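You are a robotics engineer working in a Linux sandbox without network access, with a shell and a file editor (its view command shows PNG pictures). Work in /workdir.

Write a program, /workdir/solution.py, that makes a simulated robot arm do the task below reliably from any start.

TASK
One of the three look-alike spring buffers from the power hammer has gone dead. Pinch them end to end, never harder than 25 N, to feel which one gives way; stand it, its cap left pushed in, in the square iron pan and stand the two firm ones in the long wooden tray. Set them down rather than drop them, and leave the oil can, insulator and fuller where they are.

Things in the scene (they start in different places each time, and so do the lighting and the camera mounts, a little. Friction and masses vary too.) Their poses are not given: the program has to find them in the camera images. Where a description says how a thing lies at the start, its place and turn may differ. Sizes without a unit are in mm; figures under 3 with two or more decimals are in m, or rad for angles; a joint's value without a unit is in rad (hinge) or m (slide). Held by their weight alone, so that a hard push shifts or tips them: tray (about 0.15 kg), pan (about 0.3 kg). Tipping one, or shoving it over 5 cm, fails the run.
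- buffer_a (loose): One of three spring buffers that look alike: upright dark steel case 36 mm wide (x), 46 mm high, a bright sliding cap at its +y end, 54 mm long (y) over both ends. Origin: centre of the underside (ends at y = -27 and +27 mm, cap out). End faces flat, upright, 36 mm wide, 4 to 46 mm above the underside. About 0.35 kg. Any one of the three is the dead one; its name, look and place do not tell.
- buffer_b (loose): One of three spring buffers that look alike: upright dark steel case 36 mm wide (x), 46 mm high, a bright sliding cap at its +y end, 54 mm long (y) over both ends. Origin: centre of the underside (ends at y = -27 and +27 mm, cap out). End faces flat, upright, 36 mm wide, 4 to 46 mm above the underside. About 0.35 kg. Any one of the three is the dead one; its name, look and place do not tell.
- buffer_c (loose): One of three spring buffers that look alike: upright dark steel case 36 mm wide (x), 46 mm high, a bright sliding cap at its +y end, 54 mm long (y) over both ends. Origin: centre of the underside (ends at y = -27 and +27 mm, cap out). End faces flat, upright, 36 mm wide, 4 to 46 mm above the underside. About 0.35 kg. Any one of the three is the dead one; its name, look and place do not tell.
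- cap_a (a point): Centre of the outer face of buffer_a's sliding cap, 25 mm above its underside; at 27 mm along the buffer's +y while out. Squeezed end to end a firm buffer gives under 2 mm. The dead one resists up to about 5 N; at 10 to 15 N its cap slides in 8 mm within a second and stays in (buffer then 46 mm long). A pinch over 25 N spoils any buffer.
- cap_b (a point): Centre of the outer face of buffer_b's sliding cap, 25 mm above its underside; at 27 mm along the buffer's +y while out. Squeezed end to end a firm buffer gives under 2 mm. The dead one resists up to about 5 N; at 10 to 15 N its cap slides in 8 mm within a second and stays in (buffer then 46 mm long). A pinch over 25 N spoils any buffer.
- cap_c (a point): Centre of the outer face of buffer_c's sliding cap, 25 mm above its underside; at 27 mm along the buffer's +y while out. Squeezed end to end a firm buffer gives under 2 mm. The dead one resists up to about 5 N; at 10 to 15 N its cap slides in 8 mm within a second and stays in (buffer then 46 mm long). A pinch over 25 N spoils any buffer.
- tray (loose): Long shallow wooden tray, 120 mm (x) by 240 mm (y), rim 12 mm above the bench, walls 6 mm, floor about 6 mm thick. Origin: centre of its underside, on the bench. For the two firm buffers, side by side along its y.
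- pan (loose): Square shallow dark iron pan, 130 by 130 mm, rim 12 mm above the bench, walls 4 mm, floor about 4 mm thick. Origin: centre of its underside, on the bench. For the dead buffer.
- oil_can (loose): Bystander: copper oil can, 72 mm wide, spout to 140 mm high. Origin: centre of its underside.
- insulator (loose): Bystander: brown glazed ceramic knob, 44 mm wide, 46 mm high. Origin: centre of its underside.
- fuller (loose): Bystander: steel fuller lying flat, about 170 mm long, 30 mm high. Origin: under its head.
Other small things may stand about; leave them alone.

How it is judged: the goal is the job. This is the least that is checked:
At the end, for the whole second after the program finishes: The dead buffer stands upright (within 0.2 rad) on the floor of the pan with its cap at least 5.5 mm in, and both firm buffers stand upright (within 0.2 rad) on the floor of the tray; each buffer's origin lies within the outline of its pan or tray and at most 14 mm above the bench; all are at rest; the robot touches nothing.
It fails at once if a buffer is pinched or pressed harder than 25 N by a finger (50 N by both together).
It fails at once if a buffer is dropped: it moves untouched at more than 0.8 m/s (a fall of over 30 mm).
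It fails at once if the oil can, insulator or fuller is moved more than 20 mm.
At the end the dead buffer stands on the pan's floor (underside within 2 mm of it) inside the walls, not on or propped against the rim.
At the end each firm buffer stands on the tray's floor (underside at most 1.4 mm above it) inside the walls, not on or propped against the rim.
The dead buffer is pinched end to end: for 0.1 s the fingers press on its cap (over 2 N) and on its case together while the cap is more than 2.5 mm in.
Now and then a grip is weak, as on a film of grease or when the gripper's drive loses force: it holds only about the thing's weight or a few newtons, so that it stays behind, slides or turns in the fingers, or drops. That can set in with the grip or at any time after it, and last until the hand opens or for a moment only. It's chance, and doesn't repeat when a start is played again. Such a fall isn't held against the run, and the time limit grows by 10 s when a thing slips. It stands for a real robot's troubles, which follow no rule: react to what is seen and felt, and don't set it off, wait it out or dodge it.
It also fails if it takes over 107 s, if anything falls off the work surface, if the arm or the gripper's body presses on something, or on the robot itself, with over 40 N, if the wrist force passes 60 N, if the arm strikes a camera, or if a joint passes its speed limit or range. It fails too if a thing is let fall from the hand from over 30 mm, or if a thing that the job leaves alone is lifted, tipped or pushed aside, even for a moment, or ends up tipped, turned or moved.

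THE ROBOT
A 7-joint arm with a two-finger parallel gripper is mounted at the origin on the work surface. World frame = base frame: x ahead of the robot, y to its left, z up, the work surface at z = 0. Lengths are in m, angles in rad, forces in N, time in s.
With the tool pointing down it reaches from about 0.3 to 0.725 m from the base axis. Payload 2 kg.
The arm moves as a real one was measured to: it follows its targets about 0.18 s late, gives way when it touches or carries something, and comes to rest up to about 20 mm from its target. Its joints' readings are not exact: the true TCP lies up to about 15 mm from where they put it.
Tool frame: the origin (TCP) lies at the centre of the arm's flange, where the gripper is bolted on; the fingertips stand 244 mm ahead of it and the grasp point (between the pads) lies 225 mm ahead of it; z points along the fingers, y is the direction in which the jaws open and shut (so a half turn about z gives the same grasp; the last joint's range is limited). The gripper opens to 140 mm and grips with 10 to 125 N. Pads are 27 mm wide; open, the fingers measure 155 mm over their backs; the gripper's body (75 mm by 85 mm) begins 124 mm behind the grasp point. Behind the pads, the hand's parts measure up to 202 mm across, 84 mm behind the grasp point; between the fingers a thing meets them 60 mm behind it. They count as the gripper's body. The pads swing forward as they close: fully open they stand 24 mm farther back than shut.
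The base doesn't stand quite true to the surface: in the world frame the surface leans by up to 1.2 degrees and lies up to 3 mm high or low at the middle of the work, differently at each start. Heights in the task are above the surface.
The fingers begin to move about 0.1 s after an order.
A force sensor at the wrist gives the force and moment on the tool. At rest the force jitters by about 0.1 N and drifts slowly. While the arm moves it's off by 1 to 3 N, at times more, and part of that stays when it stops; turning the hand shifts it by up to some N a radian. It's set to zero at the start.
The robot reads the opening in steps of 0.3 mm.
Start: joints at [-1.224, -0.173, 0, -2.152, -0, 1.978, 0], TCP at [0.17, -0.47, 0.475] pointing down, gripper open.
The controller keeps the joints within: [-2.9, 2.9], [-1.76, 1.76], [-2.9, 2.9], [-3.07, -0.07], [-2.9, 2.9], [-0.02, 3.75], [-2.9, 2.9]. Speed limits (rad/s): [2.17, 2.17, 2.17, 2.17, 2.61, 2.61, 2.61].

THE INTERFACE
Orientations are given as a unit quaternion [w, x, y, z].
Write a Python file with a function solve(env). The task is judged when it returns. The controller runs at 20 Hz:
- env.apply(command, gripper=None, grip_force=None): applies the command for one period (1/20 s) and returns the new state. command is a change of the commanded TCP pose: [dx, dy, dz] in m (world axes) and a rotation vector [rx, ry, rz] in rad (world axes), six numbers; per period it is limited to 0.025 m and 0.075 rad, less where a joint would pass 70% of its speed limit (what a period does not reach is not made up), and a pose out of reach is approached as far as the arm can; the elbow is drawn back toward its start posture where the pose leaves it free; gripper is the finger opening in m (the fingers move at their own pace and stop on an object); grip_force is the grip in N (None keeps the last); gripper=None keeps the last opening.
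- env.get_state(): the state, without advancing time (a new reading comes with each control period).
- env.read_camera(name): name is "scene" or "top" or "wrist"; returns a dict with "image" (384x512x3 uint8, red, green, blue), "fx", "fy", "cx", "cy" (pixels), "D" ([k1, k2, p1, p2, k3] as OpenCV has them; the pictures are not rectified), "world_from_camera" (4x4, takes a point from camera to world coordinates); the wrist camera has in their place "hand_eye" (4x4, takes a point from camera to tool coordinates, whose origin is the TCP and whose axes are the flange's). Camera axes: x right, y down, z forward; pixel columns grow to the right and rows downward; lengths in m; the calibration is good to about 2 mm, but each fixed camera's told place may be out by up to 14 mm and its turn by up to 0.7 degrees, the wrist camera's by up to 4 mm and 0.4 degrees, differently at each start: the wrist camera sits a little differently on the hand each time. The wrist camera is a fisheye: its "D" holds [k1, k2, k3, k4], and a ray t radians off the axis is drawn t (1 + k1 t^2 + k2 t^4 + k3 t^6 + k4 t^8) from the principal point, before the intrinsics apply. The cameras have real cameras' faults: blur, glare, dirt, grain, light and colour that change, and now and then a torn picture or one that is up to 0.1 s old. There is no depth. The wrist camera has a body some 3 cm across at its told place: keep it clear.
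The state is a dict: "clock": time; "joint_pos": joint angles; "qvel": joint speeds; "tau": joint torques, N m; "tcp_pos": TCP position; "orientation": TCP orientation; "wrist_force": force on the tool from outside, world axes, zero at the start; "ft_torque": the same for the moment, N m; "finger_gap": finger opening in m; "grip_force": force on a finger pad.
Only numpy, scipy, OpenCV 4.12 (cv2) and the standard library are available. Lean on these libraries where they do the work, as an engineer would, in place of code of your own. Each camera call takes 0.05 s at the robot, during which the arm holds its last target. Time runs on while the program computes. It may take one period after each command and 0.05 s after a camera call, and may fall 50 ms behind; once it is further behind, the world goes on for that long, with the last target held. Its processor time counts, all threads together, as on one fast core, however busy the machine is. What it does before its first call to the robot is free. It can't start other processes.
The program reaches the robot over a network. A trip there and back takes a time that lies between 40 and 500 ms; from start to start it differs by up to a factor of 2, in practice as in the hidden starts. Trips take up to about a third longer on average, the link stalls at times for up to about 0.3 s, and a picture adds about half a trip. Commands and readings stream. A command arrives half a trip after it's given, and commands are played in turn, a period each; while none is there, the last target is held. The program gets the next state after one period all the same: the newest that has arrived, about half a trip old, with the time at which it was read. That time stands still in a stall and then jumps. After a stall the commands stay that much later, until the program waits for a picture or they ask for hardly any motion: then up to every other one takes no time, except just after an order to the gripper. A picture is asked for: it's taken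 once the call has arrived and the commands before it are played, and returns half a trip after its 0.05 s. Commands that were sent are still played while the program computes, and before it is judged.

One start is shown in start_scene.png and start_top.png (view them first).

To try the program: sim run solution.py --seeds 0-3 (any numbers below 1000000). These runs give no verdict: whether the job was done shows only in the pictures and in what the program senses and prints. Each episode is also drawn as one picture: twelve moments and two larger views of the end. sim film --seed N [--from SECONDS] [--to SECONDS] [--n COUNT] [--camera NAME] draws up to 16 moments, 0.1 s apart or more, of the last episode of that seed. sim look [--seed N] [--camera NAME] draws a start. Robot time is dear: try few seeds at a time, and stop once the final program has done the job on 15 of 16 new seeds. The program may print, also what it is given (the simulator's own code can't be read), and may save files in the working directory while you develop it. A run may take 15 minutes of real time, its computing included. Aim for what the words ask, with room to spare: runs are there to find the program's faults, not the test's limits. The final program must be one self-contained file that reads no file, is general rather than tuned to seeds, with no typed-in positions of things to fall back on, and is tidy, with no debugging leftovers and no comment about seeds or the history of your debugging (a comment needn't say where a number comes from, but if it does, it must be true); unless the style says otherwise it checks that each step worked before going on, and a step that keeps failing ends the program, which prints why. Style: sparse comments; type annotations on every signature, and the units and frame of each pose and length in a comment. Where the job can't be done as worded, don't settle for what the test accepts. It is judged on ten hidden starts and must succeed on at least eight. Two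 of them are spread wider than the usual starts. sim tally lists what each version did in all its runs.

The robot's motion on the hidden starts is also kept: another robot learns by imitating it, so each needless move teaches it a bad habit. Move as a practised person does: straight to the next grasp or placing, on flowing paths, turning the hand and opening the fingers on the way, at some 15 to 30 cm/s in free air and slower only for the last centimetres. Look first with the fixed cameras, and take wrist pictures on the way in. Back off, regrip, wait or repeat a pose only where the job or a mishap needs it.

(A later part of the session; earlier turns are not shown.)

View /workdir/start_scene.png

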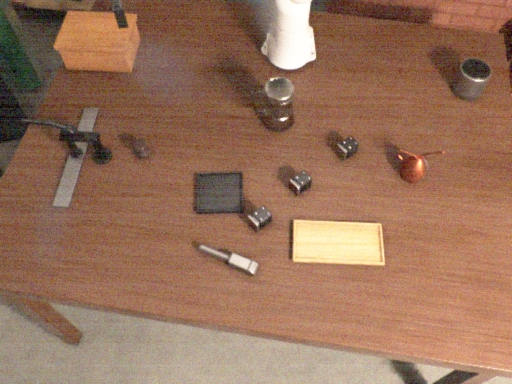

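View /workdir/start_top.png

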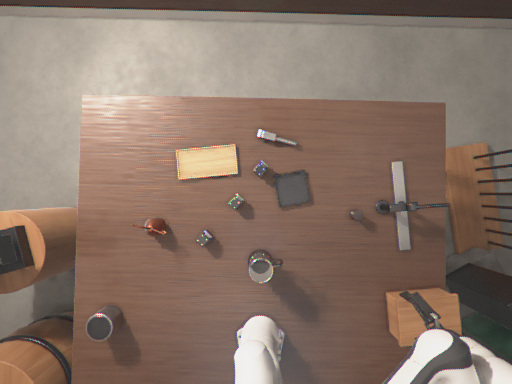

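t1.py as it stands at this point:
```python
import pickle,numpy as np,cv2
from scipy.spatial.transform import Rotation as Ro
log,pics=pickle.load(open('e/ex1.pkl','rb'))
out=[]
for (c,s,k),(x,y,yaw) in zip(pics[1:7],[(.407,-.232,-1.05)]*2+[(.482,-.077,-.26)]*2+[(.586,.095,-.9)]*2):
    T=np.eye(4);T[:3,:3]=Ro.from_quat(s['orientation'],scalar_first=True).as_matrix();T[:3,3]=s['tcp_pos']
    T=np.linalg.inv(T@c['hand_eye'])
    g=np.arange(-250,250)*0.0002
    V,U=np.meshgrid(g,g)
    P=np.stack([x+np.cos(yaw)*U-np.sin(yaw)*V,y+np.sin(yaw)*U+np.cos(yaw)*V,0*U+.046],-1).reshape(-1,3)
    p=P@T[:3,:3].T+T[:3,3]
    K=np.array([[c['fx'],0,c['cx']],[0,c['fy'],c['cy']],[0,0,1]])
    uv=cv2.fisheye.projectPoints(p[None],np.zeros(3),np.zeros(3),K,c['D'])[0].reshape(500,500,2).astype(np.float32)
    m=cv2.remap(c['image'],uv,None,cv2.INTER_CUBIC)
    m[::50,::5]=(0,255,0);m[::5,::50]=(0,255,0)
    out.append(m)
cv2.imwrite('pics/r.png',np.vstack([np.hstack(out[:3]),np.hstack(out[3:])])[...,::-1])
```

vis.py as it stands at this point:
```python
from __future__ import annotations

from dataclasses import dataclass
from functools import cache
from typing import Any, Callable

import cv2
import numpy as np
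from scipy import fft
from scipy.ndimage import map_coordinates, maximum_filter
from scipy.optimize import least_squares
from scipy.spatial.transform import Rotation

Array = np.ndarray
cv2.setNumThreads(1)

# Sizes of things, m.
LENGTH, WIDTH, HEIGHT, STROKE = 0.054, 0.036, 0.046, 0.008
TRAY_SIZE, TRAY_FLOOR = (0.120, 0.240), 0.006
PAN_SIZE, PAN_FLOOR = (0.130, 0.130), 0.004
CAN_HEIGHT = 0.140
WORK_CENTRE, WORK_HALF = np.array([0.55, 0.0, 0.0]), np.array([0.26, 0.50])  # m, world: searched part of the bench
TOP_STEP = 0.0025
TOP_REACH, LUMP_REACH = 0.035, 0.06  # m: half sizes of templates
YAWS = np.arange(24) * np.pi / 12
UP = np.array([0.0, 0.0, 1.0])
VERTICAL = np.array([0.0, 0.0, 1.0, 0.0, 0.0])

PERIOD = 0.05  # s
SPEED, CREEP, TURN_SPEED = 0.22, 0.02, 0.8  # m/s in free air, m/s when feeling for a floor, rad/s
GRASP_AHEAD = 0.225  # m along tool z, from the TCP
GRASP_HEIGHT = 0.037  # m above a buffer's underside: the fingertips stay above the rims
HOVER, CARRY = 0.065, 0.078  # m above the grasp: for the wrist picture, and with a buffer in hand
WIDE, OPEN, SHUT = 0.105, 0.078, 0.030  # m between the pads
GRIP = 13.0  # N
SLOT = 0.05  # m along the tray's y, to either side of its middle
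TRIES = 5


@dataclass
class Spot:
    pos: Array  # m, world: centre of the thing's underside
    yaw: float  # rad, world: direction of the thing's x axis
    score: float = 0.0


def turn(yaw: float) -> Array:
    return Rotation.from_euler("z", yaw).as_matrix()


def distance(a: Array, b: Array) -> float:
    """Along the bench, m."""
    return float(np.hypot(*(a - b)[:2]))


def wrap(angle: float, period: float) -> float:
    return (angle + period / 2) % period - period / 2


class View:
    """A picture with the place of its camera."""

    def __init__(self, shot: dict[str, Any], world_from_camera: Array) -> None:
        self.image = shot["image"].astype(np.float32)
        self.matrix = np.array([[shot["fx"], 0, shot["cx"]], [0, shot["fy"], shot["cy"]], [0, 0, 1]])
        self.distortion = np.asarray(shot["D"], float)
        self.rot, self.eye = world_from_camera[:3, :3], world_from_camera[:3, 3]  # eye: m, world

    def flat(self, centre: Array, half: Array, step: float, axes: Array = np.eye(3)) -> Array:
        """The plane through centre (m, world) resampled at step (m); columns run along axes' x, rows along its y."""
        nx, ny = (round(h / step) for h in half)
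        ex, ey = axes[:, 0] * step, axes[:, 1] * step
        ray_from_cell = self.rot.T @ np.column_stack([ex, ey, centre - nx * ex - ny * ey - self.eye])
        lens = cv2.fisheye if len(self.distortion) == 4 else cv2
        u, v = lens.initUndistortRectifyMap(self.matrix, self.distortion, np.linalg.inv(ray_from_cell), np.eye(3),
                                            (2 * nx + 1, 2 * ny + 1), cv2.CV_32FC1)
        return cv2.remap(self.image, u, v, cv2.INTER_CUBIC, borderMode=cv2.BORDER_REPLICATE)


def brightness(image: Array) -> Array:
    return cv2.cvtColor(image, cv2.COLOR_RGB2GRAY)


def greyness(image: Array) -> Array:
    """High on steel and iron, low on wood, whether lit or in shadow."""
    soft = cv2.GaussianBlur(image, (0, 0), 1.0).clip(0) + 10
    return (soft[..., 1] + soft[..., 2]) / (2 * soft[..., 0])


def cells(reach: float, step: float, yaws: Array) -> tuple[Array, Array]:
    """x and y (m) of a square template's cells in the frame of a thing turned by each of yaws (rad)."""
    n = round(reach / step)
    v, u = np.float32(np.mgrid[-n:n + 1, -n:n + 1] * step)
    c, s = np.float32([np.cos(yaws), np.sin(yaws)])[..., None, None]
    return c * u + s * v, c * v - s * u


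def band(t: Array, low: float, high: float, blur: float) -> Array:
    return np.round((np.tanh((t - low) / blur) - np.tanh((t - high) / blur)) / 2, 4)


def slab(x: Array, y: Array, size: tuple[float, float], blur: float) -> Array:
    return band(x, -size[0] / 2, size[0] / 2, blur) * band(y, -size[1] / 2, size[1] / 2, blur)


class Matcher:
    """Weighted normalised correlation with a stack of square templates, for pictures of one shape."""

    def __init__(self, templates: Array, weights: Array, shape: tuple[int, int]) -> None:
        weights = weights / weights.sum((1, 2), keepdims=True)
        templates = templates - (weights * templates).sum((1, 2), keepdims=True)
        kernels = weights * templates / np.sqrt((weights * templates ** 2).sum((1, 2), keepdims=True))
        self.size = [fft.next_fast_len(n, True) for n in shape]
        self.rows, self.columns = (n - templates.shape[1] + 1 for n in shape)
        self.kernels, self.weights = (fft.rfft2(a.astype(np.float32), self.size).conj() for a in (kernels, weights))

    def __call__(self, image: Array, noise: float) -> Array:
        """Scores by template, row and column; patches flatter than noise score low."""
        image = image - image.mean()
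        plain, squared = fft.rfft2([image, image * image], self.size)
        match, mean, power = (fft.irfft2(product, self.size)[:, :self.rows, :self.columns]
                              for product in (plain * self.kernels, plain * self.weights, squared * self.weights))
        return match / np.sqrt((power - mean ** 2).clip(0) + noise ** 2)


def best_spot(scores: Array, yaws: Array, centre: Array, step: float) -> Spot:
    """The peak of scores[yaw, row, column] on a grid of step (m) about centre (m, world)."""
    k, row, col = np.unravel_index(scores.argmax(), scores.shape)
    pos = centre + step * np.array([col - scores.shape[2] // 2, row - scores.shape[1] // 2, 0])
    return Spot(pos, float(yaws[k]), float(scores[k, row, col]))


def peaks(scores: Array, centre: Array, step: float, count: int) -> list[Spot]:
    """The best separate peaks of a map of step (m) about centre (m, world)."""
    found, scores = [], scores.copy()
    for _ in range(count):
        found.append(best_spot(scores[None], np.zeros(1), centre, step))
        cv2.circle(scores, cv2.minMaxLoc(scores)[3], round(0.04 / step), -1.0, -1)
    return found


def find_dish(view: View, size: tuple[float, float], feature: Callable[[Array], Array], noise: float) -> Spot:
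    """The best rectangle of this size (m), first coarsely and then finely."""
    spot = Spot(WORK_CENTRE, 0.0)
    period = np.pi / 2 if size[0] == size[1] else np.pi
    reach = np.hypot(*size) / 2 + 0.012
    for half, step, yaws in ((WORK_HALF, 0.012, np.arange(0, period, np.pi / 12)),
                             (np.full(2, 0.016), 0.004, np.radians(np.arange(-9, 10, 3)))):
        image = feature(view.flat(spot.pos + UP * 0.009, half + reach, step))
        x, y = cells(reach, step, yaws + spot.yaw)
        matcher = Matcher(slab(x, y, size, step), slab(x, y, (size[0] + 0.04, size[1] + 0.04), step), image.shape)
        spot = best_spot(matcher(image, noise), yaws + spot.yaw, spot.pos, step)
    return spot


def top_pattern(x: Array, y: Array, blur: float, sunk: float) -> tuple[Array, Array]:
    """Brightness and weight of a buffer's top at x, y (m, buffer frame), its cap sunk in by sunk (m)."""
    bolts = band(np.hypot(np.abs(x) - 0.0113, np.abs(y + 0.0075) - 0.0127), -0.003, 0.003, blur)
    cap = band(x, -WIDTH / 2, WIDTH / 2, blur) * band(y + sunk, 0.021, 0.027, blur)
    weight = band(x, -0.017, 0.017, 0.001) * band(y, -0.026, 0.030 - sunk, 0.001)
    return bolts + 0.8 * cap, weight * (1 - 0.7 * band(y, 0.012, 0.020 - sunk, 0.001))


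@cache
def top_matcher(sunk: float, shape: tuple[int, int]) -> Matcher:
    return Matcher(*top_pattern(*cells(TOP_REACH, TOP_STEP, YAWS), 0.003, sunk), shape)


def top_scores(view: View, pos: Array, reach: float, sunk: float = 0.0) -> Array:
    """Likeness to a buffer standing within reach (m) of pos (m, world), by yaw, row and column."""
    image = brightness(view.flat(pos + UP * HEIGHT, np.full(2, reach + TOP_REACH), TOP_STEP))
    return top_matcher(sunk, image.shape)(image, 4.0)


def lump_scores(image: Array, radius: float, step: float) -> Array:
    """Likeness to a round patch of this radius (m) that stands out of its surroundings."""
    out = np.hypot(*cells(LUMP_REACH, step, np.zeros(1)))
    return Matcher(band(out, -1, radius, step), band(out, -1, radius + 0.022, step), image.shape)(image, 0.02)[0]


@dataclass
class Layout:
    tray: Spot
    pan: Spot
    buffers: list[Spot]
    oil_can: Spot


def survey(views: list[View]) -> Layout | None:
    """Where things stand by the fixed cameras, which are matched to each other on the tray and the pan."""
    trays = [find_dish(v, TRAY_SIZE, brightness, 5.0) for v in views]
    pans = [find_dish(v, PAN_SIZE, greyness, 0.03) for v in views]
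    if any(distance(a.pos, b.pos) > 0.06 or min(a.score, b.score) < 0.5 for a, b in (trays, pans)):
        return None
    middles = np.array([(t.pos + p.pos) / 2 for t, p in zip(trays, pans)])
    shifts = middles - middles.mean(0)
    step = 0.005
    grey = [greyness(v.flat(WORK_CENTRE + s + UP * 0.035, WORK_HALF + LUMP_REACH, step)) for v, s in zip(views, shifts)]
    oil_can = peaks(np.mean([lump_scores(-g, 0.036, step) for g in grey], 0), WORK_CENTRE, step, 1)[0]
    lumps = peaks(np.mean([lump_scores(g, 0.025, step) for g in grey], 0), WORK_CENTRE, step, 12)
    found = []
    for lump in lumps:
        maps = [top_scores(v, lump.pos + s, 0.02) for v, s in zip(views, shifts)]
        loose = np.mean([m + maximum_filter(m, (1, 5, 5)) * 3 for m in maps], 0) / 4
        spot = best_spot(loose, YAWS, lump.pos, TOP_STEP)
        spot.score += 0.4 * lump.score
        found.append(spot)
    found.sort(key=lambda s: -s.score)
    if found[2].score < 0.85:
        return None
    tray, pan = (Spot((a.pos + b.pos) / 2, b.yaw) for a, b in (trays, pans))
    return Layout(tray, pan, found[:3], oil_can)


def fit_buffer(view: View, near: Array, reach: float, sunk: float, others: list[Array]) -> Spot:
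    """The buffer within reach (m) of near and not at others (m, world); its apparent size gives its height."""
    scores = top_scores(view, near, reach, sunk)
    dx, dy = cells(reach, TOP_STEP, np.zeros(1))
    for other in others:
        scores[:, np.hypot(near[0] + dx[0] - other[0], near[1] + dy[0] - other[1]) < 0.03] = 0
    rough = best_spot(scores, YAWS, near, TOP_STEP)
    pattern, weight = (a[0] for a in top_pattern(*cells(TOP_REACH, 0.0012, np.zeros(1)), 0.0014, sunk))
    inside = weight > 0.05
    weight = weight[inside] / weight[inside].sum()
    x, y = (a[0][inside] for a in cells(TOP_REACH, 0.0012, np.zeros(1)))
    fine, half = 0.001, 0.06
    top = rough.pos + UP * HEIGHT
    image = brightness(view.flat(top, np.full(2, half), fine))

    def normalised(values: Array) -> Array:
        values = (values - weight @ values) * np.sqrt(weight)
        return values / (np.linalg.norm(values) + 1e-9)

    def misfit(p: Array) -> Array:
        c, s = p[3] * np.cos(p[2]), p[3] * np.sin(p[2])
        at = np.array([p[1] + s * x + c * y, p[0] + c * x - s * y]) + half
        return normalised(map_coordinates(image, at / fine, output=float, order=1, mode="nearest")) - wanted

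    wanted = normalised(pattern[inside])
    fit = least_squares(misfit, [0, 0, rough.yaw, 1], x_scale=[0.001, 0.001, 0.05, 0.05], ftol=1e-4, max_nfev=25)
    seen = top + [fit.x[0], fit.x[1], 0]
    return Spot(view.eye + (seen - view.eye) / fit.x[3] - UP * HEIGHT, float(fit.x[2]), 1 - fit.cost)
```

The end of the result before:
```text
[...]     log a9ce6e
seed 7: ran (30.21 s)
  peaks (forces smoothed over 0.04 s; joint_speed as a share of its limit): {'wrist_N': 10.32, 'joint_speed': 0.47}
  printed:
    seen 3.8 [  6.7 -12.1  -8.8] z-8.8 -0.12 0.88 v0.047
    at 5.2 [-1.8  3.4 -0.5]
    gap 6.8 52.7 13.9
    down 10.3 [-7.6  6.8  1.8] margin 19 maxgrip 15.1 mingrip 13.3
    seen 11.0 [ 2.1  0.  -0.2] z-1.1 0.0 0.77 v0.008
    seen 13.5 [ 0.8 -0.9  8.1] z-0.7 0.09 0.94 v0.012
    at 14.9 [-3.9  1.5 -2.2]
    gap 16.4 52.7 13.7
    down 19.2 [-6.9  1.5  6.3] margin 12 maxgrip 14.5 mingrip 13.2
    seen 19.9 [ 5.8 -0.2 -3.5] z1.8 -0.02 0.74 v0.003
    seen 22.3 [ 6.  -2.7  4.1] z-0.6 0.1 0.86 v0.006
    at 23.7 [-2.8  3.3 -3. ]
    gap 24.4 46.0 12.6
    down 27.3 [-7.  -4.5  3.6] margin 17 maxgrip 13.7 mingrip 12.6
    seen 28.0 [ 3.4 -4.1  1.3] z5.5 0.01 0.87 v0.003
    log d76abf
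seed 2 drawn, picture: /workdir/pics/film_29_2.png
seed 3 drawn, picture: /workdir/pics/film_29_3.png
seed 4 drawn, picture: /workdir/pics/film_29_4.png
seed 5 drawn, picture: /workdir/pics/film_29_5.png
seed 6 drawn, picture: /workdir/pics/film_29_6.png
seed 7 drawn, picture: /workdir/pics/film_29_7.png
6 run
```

```bash
cd /workdir; cat > crops.py <<'E'
import pickle,sys,numpy as np,cv2
rows=[]
for h in sys.argv[1:]:
    log,pics=pickle.load(open(f'e/{h}.pkl','rb'))
    w=[p for p in pics if p[0]=='wrist'][:6]
    ims=[cv2.resize(p[1]['image'][160:250,205:305],None,fx=3,fy=3,interpolation=cv2.INTER_CUBIC) for p in w]
    for m,p in zip(ims,w): cv2.putText(m,'%.1f'%p[2]['clock'],(3,15),0,.5,(0,255,0))
    rows.append(np.hstack(ims+[0*ims[0]]*(6-len(ims))))
cv2.imwrite('pics/r.png',np.vstack(rows)[...,::-1])
E
python3 crops.py 4e86c1 40df46 6a0109 2a4190 a9ce6e d76abf
```

View /workdir/pics/r.png

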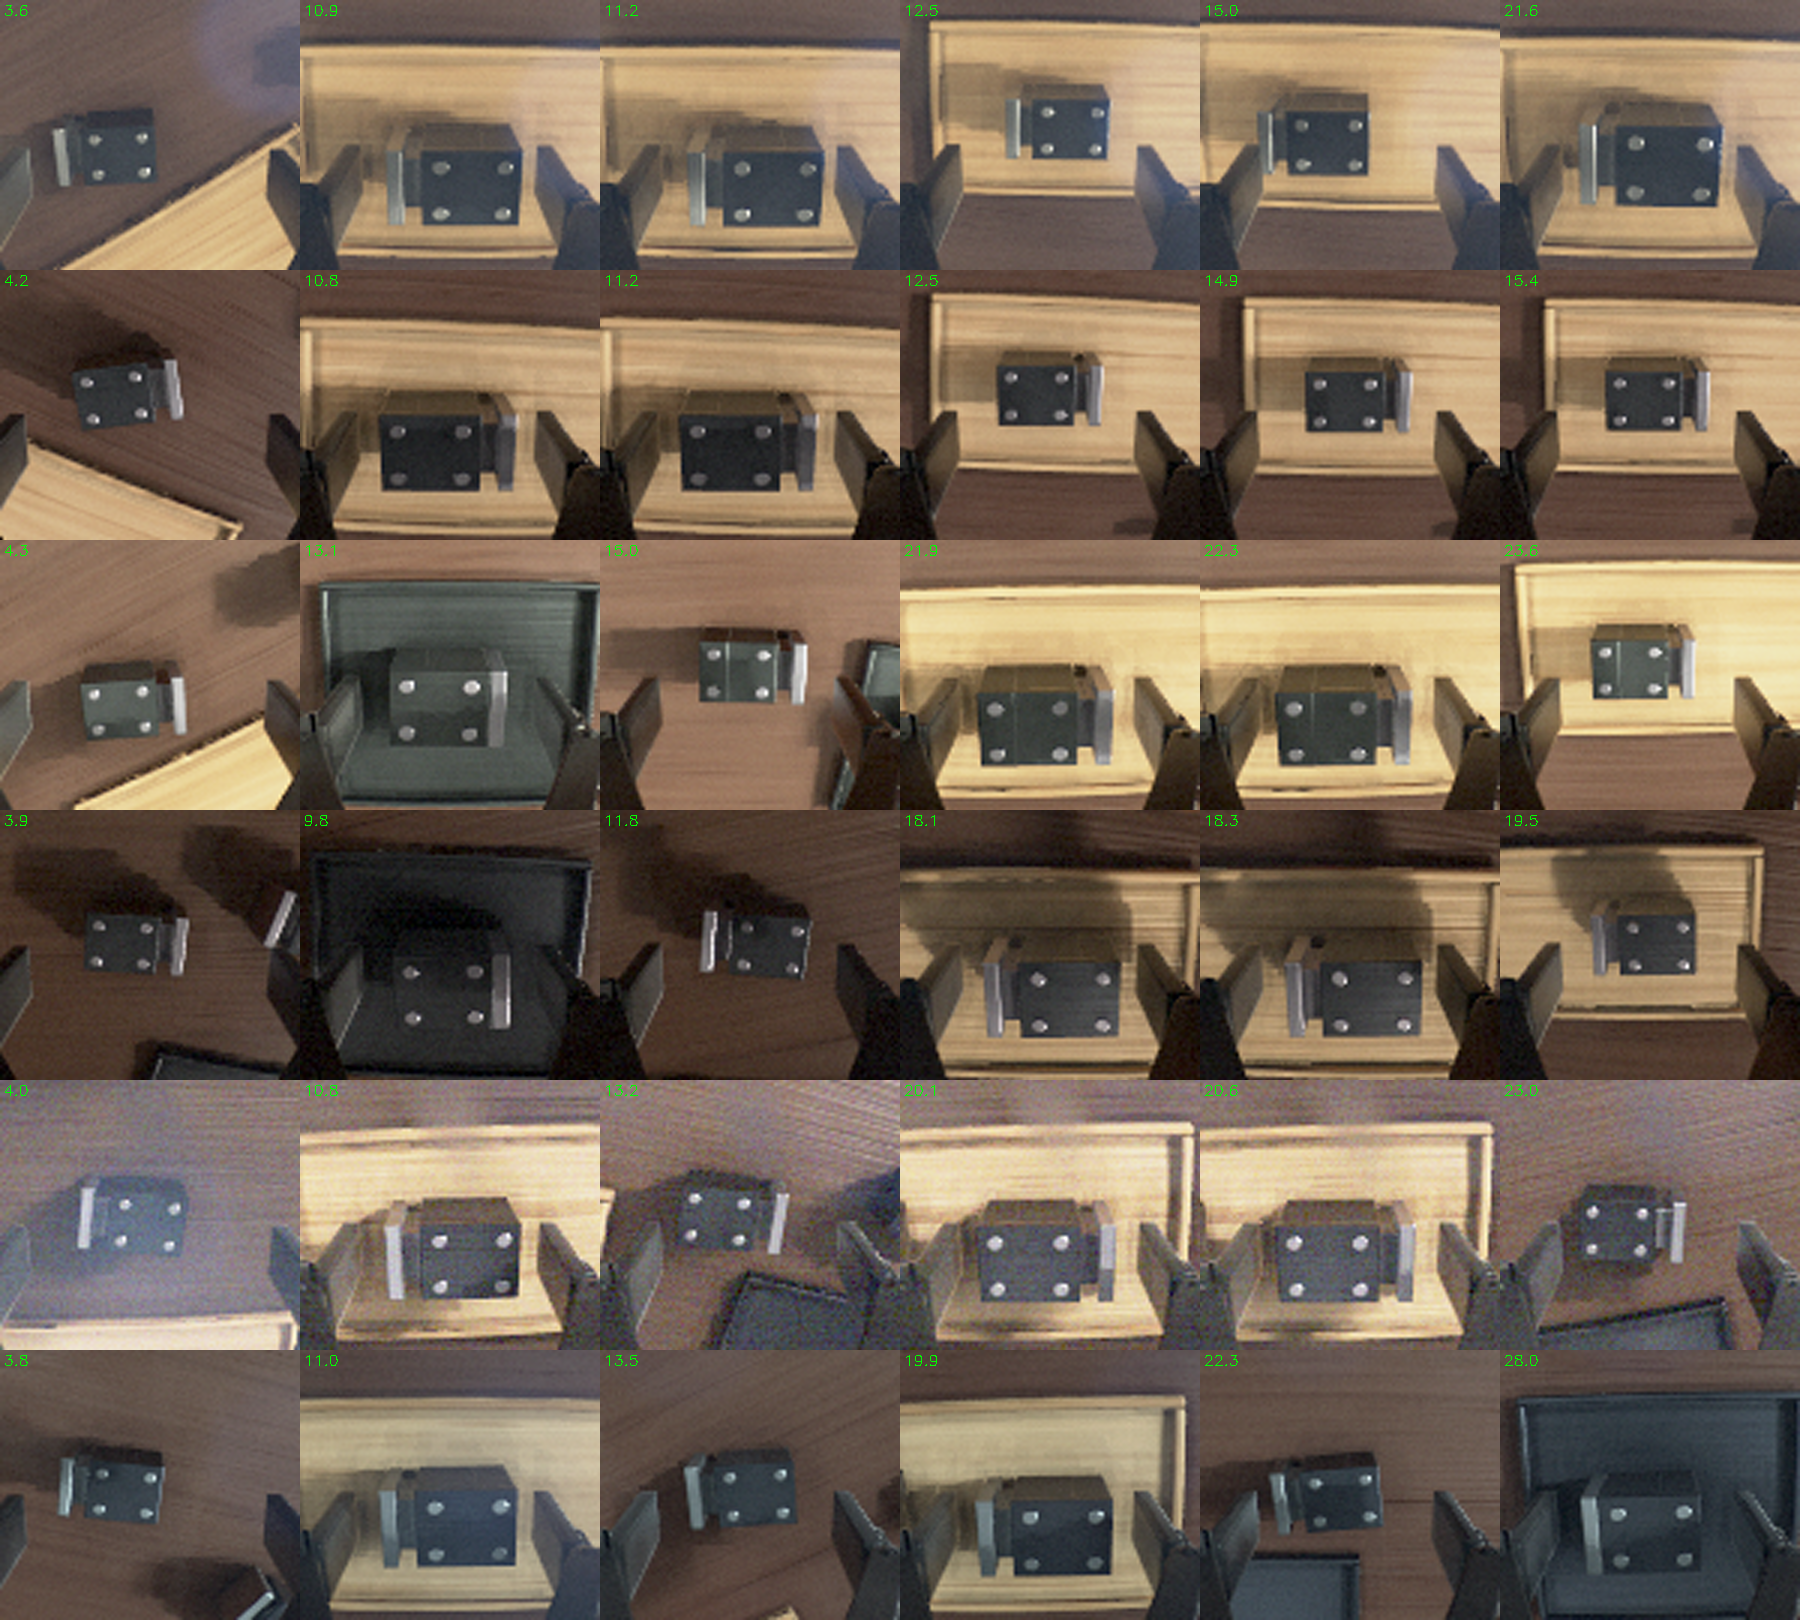

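```bash
cd /workdir; python3 - <<'E'
s=open('vis.py').read()
a=s.index('def top_pattern(');b=s.index('def lump_scores(')
s=s[:a]+'''def top_parts(x: Array, y: Array, blur: float, sunk: float) -> tuple[Array, Array, Array]:
    """Bolt heads, cap and case of a buffer's top at x, y (m, buffer frame), its cap sunk in by sunk (m)."""
    bolts = band(np.hypot(np.abs(x) - 0.0113, np.abs(y + 0.0075) - 0.0127), -0.003, 0.003, blur)
    across = band(x, -WIDTH / 2, WIDTH / 2, blur)
    return bolts, across * band(y + sunk, 0.021, 0.027, blur), across * band(y, -0.027, 0.012, blur)


@cache
def top_matcher(sunk: float, blur: float, shape: tuple[int, int]) -> Matcher:
    x, y = cells(TOP_REACH, TOP_STEP, YAWS)
    bolts, cap, _ = top_parts(x, y, blur, sunk)
    weight = band(x, -0.017, 0.017, 0.001) * band(y, -0.026, 0.029 - sunk, 0.001)
    return Matcher(bolts + 0.8 * cap, weight * (1 - 0.7 * band(y, 0.012, 0.020 - sunk, 0.001)), shape)


def top_image(view: View, pos: Array, reach: float) -> Array:
    """The plane of the top of any buffer standing within reach (m) of pos (m, world)."""
    return view.flat(pos + UP * HEIGHT, np.full(2, reach + TOP_REACH), TOP_STEP)


'''+s[b:]
s=s.replace("        maps = [top_scores(v, lump.pos + s, 0.02) for v, s in zip(views, shifts)]\n","""        images = [brightness(top_image(v, lump.pos + s, 0.02)) for v, s in zip(views, shifts)]
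        maps = [top_matcher(0.0, 0.003, image.shape)(image, 4.0) for image in images]
""")
s=s.replace("def cells(",'''def steeliness(image: Array) -> Array:
    """High on bright steel, low on dark steel and on wood, however pale."""
    return image[..., 2] - (cv2.GaussianBlur(image[..., 0] - image[..., 2], (0, 0), 0.7)).clip(0)


def cells(''')
a=s.index('def fit_buffer(')
s=s[:a]+'''class TopModel:
    """A buffer's top and the strips around it as patches, each of one unknown colour."""

    def __init__(self, sunk: float) -> None:
        x, y = (a.ravel() for a in cells(0.034, 0.0012, np.zeros(1)))
        keep = (np.abs(x) < WIDTH / 2 + 0.004) & (y > -0.031) & (y < 0.031 - sunk)
        x, y, blur = x[keep].astype(float), y[keep].astype(float), 0.0012
        bolts, cap, case = top_parts(x, y, blur, sunk)
        neck, across = band(y, 0.012, 0.021 - sunk, blur), band(x, -WIDTH / 2, WIDTH / 2, blur)
        patches = [bolts, cap, case, case * x, case * y, neck * band(x, -0.012, 0.012, blur)]
        patches += [across * band(y, 0.027 - sunk, 1, blur), across * band(y, -1, -0.027, blur)]
        for side in (x, -x):
            patches += [neck * band(side, 0.012, WIDTH / 2, blur), band(side, WIDTH / 2, 1, blur)]
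        self.x, self.y = x, y  # m, buffer frame
        self.basis = np.linalg.qr(np.column_stack(patches))[0]
        self.lid, self.bolts = top_parts(x, y, 0.002, sunk)[2] > 0.9, bolts


@cache
def top_model(sunk: float) -> TopModel:
    return TopModel(sunk)


def refine(view: View, rough: Spot, sunk: float) -> Spot:
    """Fits the model of the top; its apparent size gives its height, and its bolt heads the score."""
    model, step, half = top_model(sunk), 0.001, 0.05
    top = rough.pos + UP * HEIGHT
    image = view.flat(top, np.full(2, half), step)

    def colours(p: Array) -> Array:
        c, s = p[3] * np.cos(p[2]), p[3] * np.sin(p[2])
        at = (np.array([p[1] + s * model.x + c * model.y, p[0] + c * model.x - s * model.y]) + half) / step
        return np.column_stack([map_coordinates(image[..., k], at, float, 1, "nearest") for k in range(3)])

    def misfit(p: Array) -> Array:
        values = colours(p)
        return (values - model.basis @ (model.basis.T @ values)).ravel() / (values.std(0).sum() + 1)

    p = least_squares(misfit, [0, 0, rough.yaw, 1], x_scale=[0.001, 0.001, 0.05, 0.05], ftol=1e-3, max_nfev=15).x
    score = np.corrcoef(colours(p)[model.lid].sum(1), model.bolts[model.lid])[0, 1]
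    pos = view.eye + (top + [p[0], p[1], 0] - view.eye) / p[3] - turn(p[2]) @ [0, sunk / 2, HEIGHT]
    return Spot(pos, float(p[2]), float(np.nan_to_num(score)))


def fit_buffer(view: View, near: Array, reach: float, sunk: float, others: list[Array]) -> Spot:
    """The upright buffer within reach (m) of near and not at others (m, world), midway between its ends."""
    image = steeliness(top_image(view, near, reach))
    scores = top_matcher(sunk, 0.002, image.shape)(image, 4.0)
    dx, dy = (a[0] for a in cells(reach, TOP_STEP, np.zeros(1)))
    for other in others:
        scores[:, np.hypot(near[0] + dx - other[0], near[1] + dy - other[1]) < 0.03] = 0
    rough = best_spot(scores, YAWS, near, TOP_STEP)
    r = refine(view, rough, sunk); r.rough = rough#DBG
    return r#DBG
    return refine(view, rough, sunk)
'''
open('vis.py','w').write(s)
E
cat > t3.py <<'E'
import pickle,glob,time,sys
from vis import *
np.set_printoptions(precision=1,suppress=True,linewidth=200,floatmode='fixed')
ims=[]
for f in sorted(glob.glob('e/??????.pkl')):
    log,pics=pickle.load(open(f,'rb')); print(f); last=-9
    for n,c,s,k in pics:
        if n!='wrist' or s['clock']-last<.7: continue
        last=s['clock']
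        T=np.eye(4);T[:3,:3]=Rotation.from_quat(s['orientation'],scalar_first=True).as_matrix();T[:3,3]=s['tcp_pos']
        g=(T@[0,0,.225,1])[:3]; near=g*[1,1,0]
        gaps=[l[3]['finger_gap'] for l in log[max(k-15,0):k]]
        sunk=.008 if g[2]<.07 and min(gaps)<.048 else 0.
        v=View(c,T@c['hand_eye']); t=time.process_time(); b=fit_buffer(v,near,.035,sunk,[]); t=time.process_time()-t
        b2=fit_buffer(v,near,.08,sunk,[])
        print(' %.1f'%s['clock'],'hover' if g[2]>.07 else 'low  ',sunk,T[:3,:3].T@(b.pos-g)*1e3,'z%.1f'%(b.pos[2]*1e3),'yaw %.2f'%wrap(b.yaw-np.arctan2(T[1,0],T[0,0]),2*np.pi),'sc %.2f rough %.2f'%(b.score,b.rough.score),'t%.3f'%t,'WIDE %.2f'%b2.score if distance(b.pos,b2.pos)>.002 else '')
E
python3 t3.py
```

```text
e/2a4190.pkl
 3.9 hover 0.0 [  0.7   6.1 107.4] z-8.3 yaw -0.06 sc 0.92 rough 0.71 t0.133 
 9.8 low   0.008 [ 1.7 -3.5 33.0] z-0.5 yaw 0.03 sc 0.84 rough 0.68 t0.108 
 11.8 hover 0.0 [-2.0 -6.1 94.8] z-4.4 yaw 3.05 sc 0.84 rough 0.62 t0.137 
 18.1 low   0.0 [ 5.0 -3.7 32.1] z4.9 yaw 3.13 sc 0.82 rough 0.59 t0.053 
 19.5 hover 0.0 [-2.4  0.6 98.8] z5.1 yaw -3.12 sc 0.87 rough 0.63 t0.042 
 20.7 hover 0.0 [  1.1  -1.5 100.3] z1.7 yaw -3.11 sc 0.85 rough 0.56 t0.061 WIDE 0.24
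 21.8 hover 0.0 [  1.1  -1.5 100.1] z1.7 yaw -3.11 sc 0.87 rough 0.55 t0.061 WIDE 0.23
 23.0 hover 0.0 [ 0.8 -1.5 99.1] z2.6 yaw -3.11 sc 0.89 rough 0.59 t0.053 
e/40df46.pkl
 4.2 hover 0.0 [-7.6  9.7 99.8] z-3.3 yaw 0.14 sc 0.92 rough 0.69 t0.048 
 10.8 low   0.0 [ 1.9 -1.4 32.5] z2.6 yaw 0.01 sc 0.89 rough 0.73 t0.050 
 12.5 hover 0.0 [-8.6 -2.6 98.1] z7.6 yaw 0.01 sc 0.91 rough 0.84 t0.063 
 14.9 hover 0.0 [-5.5 -6.8 95.2] z8.2 yaw 0.01 sc 0.90 rough 0.83 t0.040 
 20.5 low   0.0 [ 0.0 -1.6 27.3] z2.5 yaw 0.02 sc 0.89 rough 0.63 t0.054 
 22.2 hover 0.0 [-6.5 -1.1 92.4] z8.7 yaw 0.01 sc 0.90 rough 0.80 t0.050 
 23.5 hover 0.0 [-5.9 -0.5 96.7] z4.3 yaw 0.01 sc 0.91 rough 0.76 t0.044 
e/4e86c1.pkl
 3.6 hover 0.0 [ 12.8  22.2 103.0] z-5.8 yaw -3.09 sc 0.92 rough 0.74 t0.066 
 10.9 low   0.0 [ 5.2 -3.8 34.3] z-4.3 yaw 3.12 sc 0.87 rough 0.57 t0.059 WIDE 0.06
 12.5 hover 0.0 [ -1.6  -7.6 111.6] z-12.9 yaw 3.12 sc 0.90 rough 0.52 t0.071 WIDE 0.10
 15.0 hover 0.0 [-0.4 14.7 86.6] z-4.3 yaw 3.14 sc 0.88 rough 0.60 t0.052 WIDE -0.09
 21.6 low   0.0 [-7.1 -2.8 30.1] z-7.2 yaw 3.09 sc 0.88 rough 0.59 t0.063 WIDE -0.11
 24.2 hover 0.0 [-2.4 -1.8 94.0] z-3.5 yaw -3.08 sc 0.91 rough 0.71 t0.044 
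 30.4 low   0.0 [  8.9 -18.0  41.4] z-9.9 yaw 0.02 sc 0.81 rough 0.59 t0.043 
 32.2 hover 0.0 [  0.4  -6.7 105.9] z-7.2 yaw -3.13 sc 0.91 rough 0.56 t0.040 
 37.5 low   0.0 [ 3.9 -2.3 23.6] z-7.6 yaw -3.14 sc 0.82 rough 0.62 t0.053 
 39.3 hover 0.0 [-3.0 -4.2 92.5] z-6.2 yaw -3.14 sc 0.86 rough 0.53 t0.044 WIDE 0.10
 44.6 low   0.0 [ 3.5 -2.2 25.1] z-8.4 yaw -3.14 sc 0.84 rough 0.62 t0.053 
 46.3 hover 0.0 [-3.3 -4.0 94.1] z-6.9 yaw -3.13 sc 0.87 rough 0.54 t0.052 WIDE 0.02
 48.6 hover 0.0 [-1.9  6.7 83.2] z-0.5 yaw -3.12 sc 0.90 rough 0.66 t0.040 
e/541cd3.pkl
 3.2 hover 0.0 [17.0 -0.9 88.4] z3.6 yaw -3.11 sc 0.91 rough 0.78 t0.039 
 6.7 low   0.0 [ 5.4 -1.8 36.1] z-4.5 yaw 3.13 sc 0.76 rough 0.71 t0.047 
 12.9 low   0.0 [ 5.8 -0.4 30.9] z8.0 yaw -3.13 sc 0.92 rough 0.80 t0.044 
 15.2 hover 0.0 [-4.3 -1.3 89.6] z4.3 yaw -3.08 sc 0.95 rough 0.73 t0.038 
 18.6 low   0.008 [ 0.5 -2.1 30.6] z2.8 yaw 3.13 sc 0.89 rough 0.77 t0.043 
 24.5 low   0.008 [-0.9 -1.7 22.5] z5.5 yaw 3.13 sc 0.92 rough 0.71 t0.045 
 27.3 hover 0.0 [ 1.0  0.3 93.8] z1.4 yaw 3.14 sc 0.96 rough 0.82 t0.024 
 30.9 low   0.0 [ 4.6 -1.7 35.0] z-4.0 yaw 3.12 sc 0.79 rough 0.75 t0.046 
 36.3 low   0.0 [ 2.4 -2.4 32.8] z6.2 yaw 3.14 sc 0.85 rough 0.75 t0.035 
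e/6a0109.pkl
 4.3 hover 0.0 [19.9  6.8 99.1] z-2.7 yaw 0.08 sc 0.89 rough 0.71 t0.036 
 13.1 low   0.008 [-4.7 -2.1 35.3] z0.8 yaw -0.02 sc 0.84 rough 0.66 t0.034 
 15.0 hover 0.0 [-3.8 -4.7 96.3] z-1.1 yaw -0.02 sc 0.85 rough 0.80 t0.026 
 21.9 low   0.0 [ 5.0 -0.1 34.3] z1.7 yaw 0.04 sc 0.86 rough 0.77 t0.020 
 23.6 hover 0.0 [ -4.7   1.1 103.6] z1.7 yaw 0.01 sc 0.88 rough 0.88 t0.036 
 29.1 low   0.0 [ 1.4 -2.1 28.2] z-0.5 yaw 0.04 sc 0.87 rough 0.76 t0.048 
 30.9 hover 0.0 [-6.4  2.9 97.5] z2.9 yaw 0.03 sc 0.83 rough 0.74 t0.029 
 36.4 low   0.0 [ 1.6 -1.9 31.2] z-0.8 yaw 0.04 sc 0.86 rough 0.74 t0.046 
 38.2 hover 0.0 [ -2.6  -0.4 100.2] z0.1 yaw 0.03 sc 0.85 rough 0.80 t0.034 
 43.6 low   0.0 [ 2.5 -1.8 33.4] z-1.6 yaw 0.03 sc 0.90 rough 0.78 t0.027 
 45.3 hover 0.0 [ -2.7  -0.4 107.8] z-1.1 yaw 0.02 sc 0.86 rough 0.75 t0.054 
 51.5 low   0.0 [ 1.0 -2.1 27.6] z0.1 yaw 0.02 sc 0.87 rough 0.74 t0.036 
e/a9ce6e.pkl
 4.0 hover 0.0 [ 1.3  7.6 93.4] z4.8 yaw 3.02 sc 0.92 rough 0.63 t0.037 
 10.8 low   0.0 [ 2.2 -3.4 35.5] z5.9 yaw -3.13 sc 0.83 rough 0.78 t0.038 
 13.2 hover 0.0 [ 0.9  7.9 97.3] z3.3 yaw -0.11 sc 0.95 rough 0.72 t0.038 
 20.1 low   0.0 [ 0.9 -2.0 29.5] z7.7 yaw 0.02 sc 0.94 rough 0.70 t0.058 
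 23.0 hover 0.0 [ 7.3  7.6 94.7] z4.6 yaw -0.04 sc 0.96 rough 0.81 t0.033 
 28.8 low   0.008 [ 0.9 -1.7 31.9] z7.0 yaw 0.02 sc 0.94 rough 0.70 t0.037 
 31.1 hover 0.0 [ 0.2 -7.7 97.0] z6.4 yaw 0.03 sc 0.96 rough 0.81 t0.033 
 33.4 hover 0.0 [ -4.0 -12.5  95.8] z8.4 yaw -0.03 sc 0.93 rough 0.83 t0.042 
 35.9 hover 0.0 [-3.8 -9.4 97.5] z7.2 yaw -0.06 sc 0.95 rough 0.71 t0.041 
 37.1 hover 0.0 [-3.3 -9.2 98.8] z5.8 yaw -0.06 sc 0.96 rough 0.72 t0.059 
 42.5 low   0.0 [-1.1 -2.8 24.3] z4.9 yaw 0.03 sc 0.93 rough 0.78 t0.050 
e/d1b04e.pkl
 4.0 hover 0.0 [21.3  8.3 89.2] z2.9 yaw -0.01 sc 0.81 rough 0.80 t0.029 
 7.4 low   0.0 [ 0.2  0.7 32.2] z2.3 yaw 0.01 sc 0.80 rough 0.55 t0.048 
 13.3 low   0.0 [ 2.9  1.5 31.0] z0.1 yaw 0.01 sc 0.74 rough 0.51 t0.053 
 16.0 hover 0.0 [ 5.3 -9.7 94.3] z2.9 yaw 0.04 sc 0.89 rough 0.76 t0.031 
 19.5 low   0.0 [-39.0  -4.4  26.1] z6.1 yaw -1.85 sc 0.05 rough 0.51 t0.055 WIDE 0.28
 24.5 low   0.0 [-1.1  1.8 32.5] z2.4 yaw -0.03 sc 0.82 rough 0.79 t0.035 
 26.8 hover 0.0 [ 9.3 -6.1 97.8] z1.4 yaw -0.11 sc 0.92 rough 0.71 t0.029 
 30.2 low   0.008 [-5.5 30.8 31.1] z2.2 yaw -0.43 sc 0.49 rough 0.56 t0.019 
 36.0 low   0.008 [-1.2  2.1 27.2] z1.9 yaw -0.00 sc 0.81 rough 0.77 t0.046 
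e/d76abf.pkl
 3.8 hover 0.0 [  4.3  19.4 105.8] z-6.7 yaw 3.03 sc 0.89 rough 0.58 t0.067 WIDE 0.28
 11.0 low   0.0 [-0.1 -1.2 33.6] z1.0 yaw -3.13 sc 0.87 rough 0.75 t0.037 
 13.5 hover 0.0 [ 1.5  1.7 88.5] z0.2 yaw -3.08 sc 0.93 rough 0.71 t0.040 
 19.9 low   0.0 [ 4.6 -0.4 32.9] z3.7 yaw -3.13 sc 0.83 rough 0.78 t0.037 
 22.3 hover 0.0 [ 5.0  9.4 89.3] z2.4 yaw -3.06 sc 0.88 rough 0.65 t0.047 
 28.0 low   0.008 [ 1.3 -0.1 30.2] z5.9 yaw -3.12 sc 0.84 rough 0.75 t0.027
```

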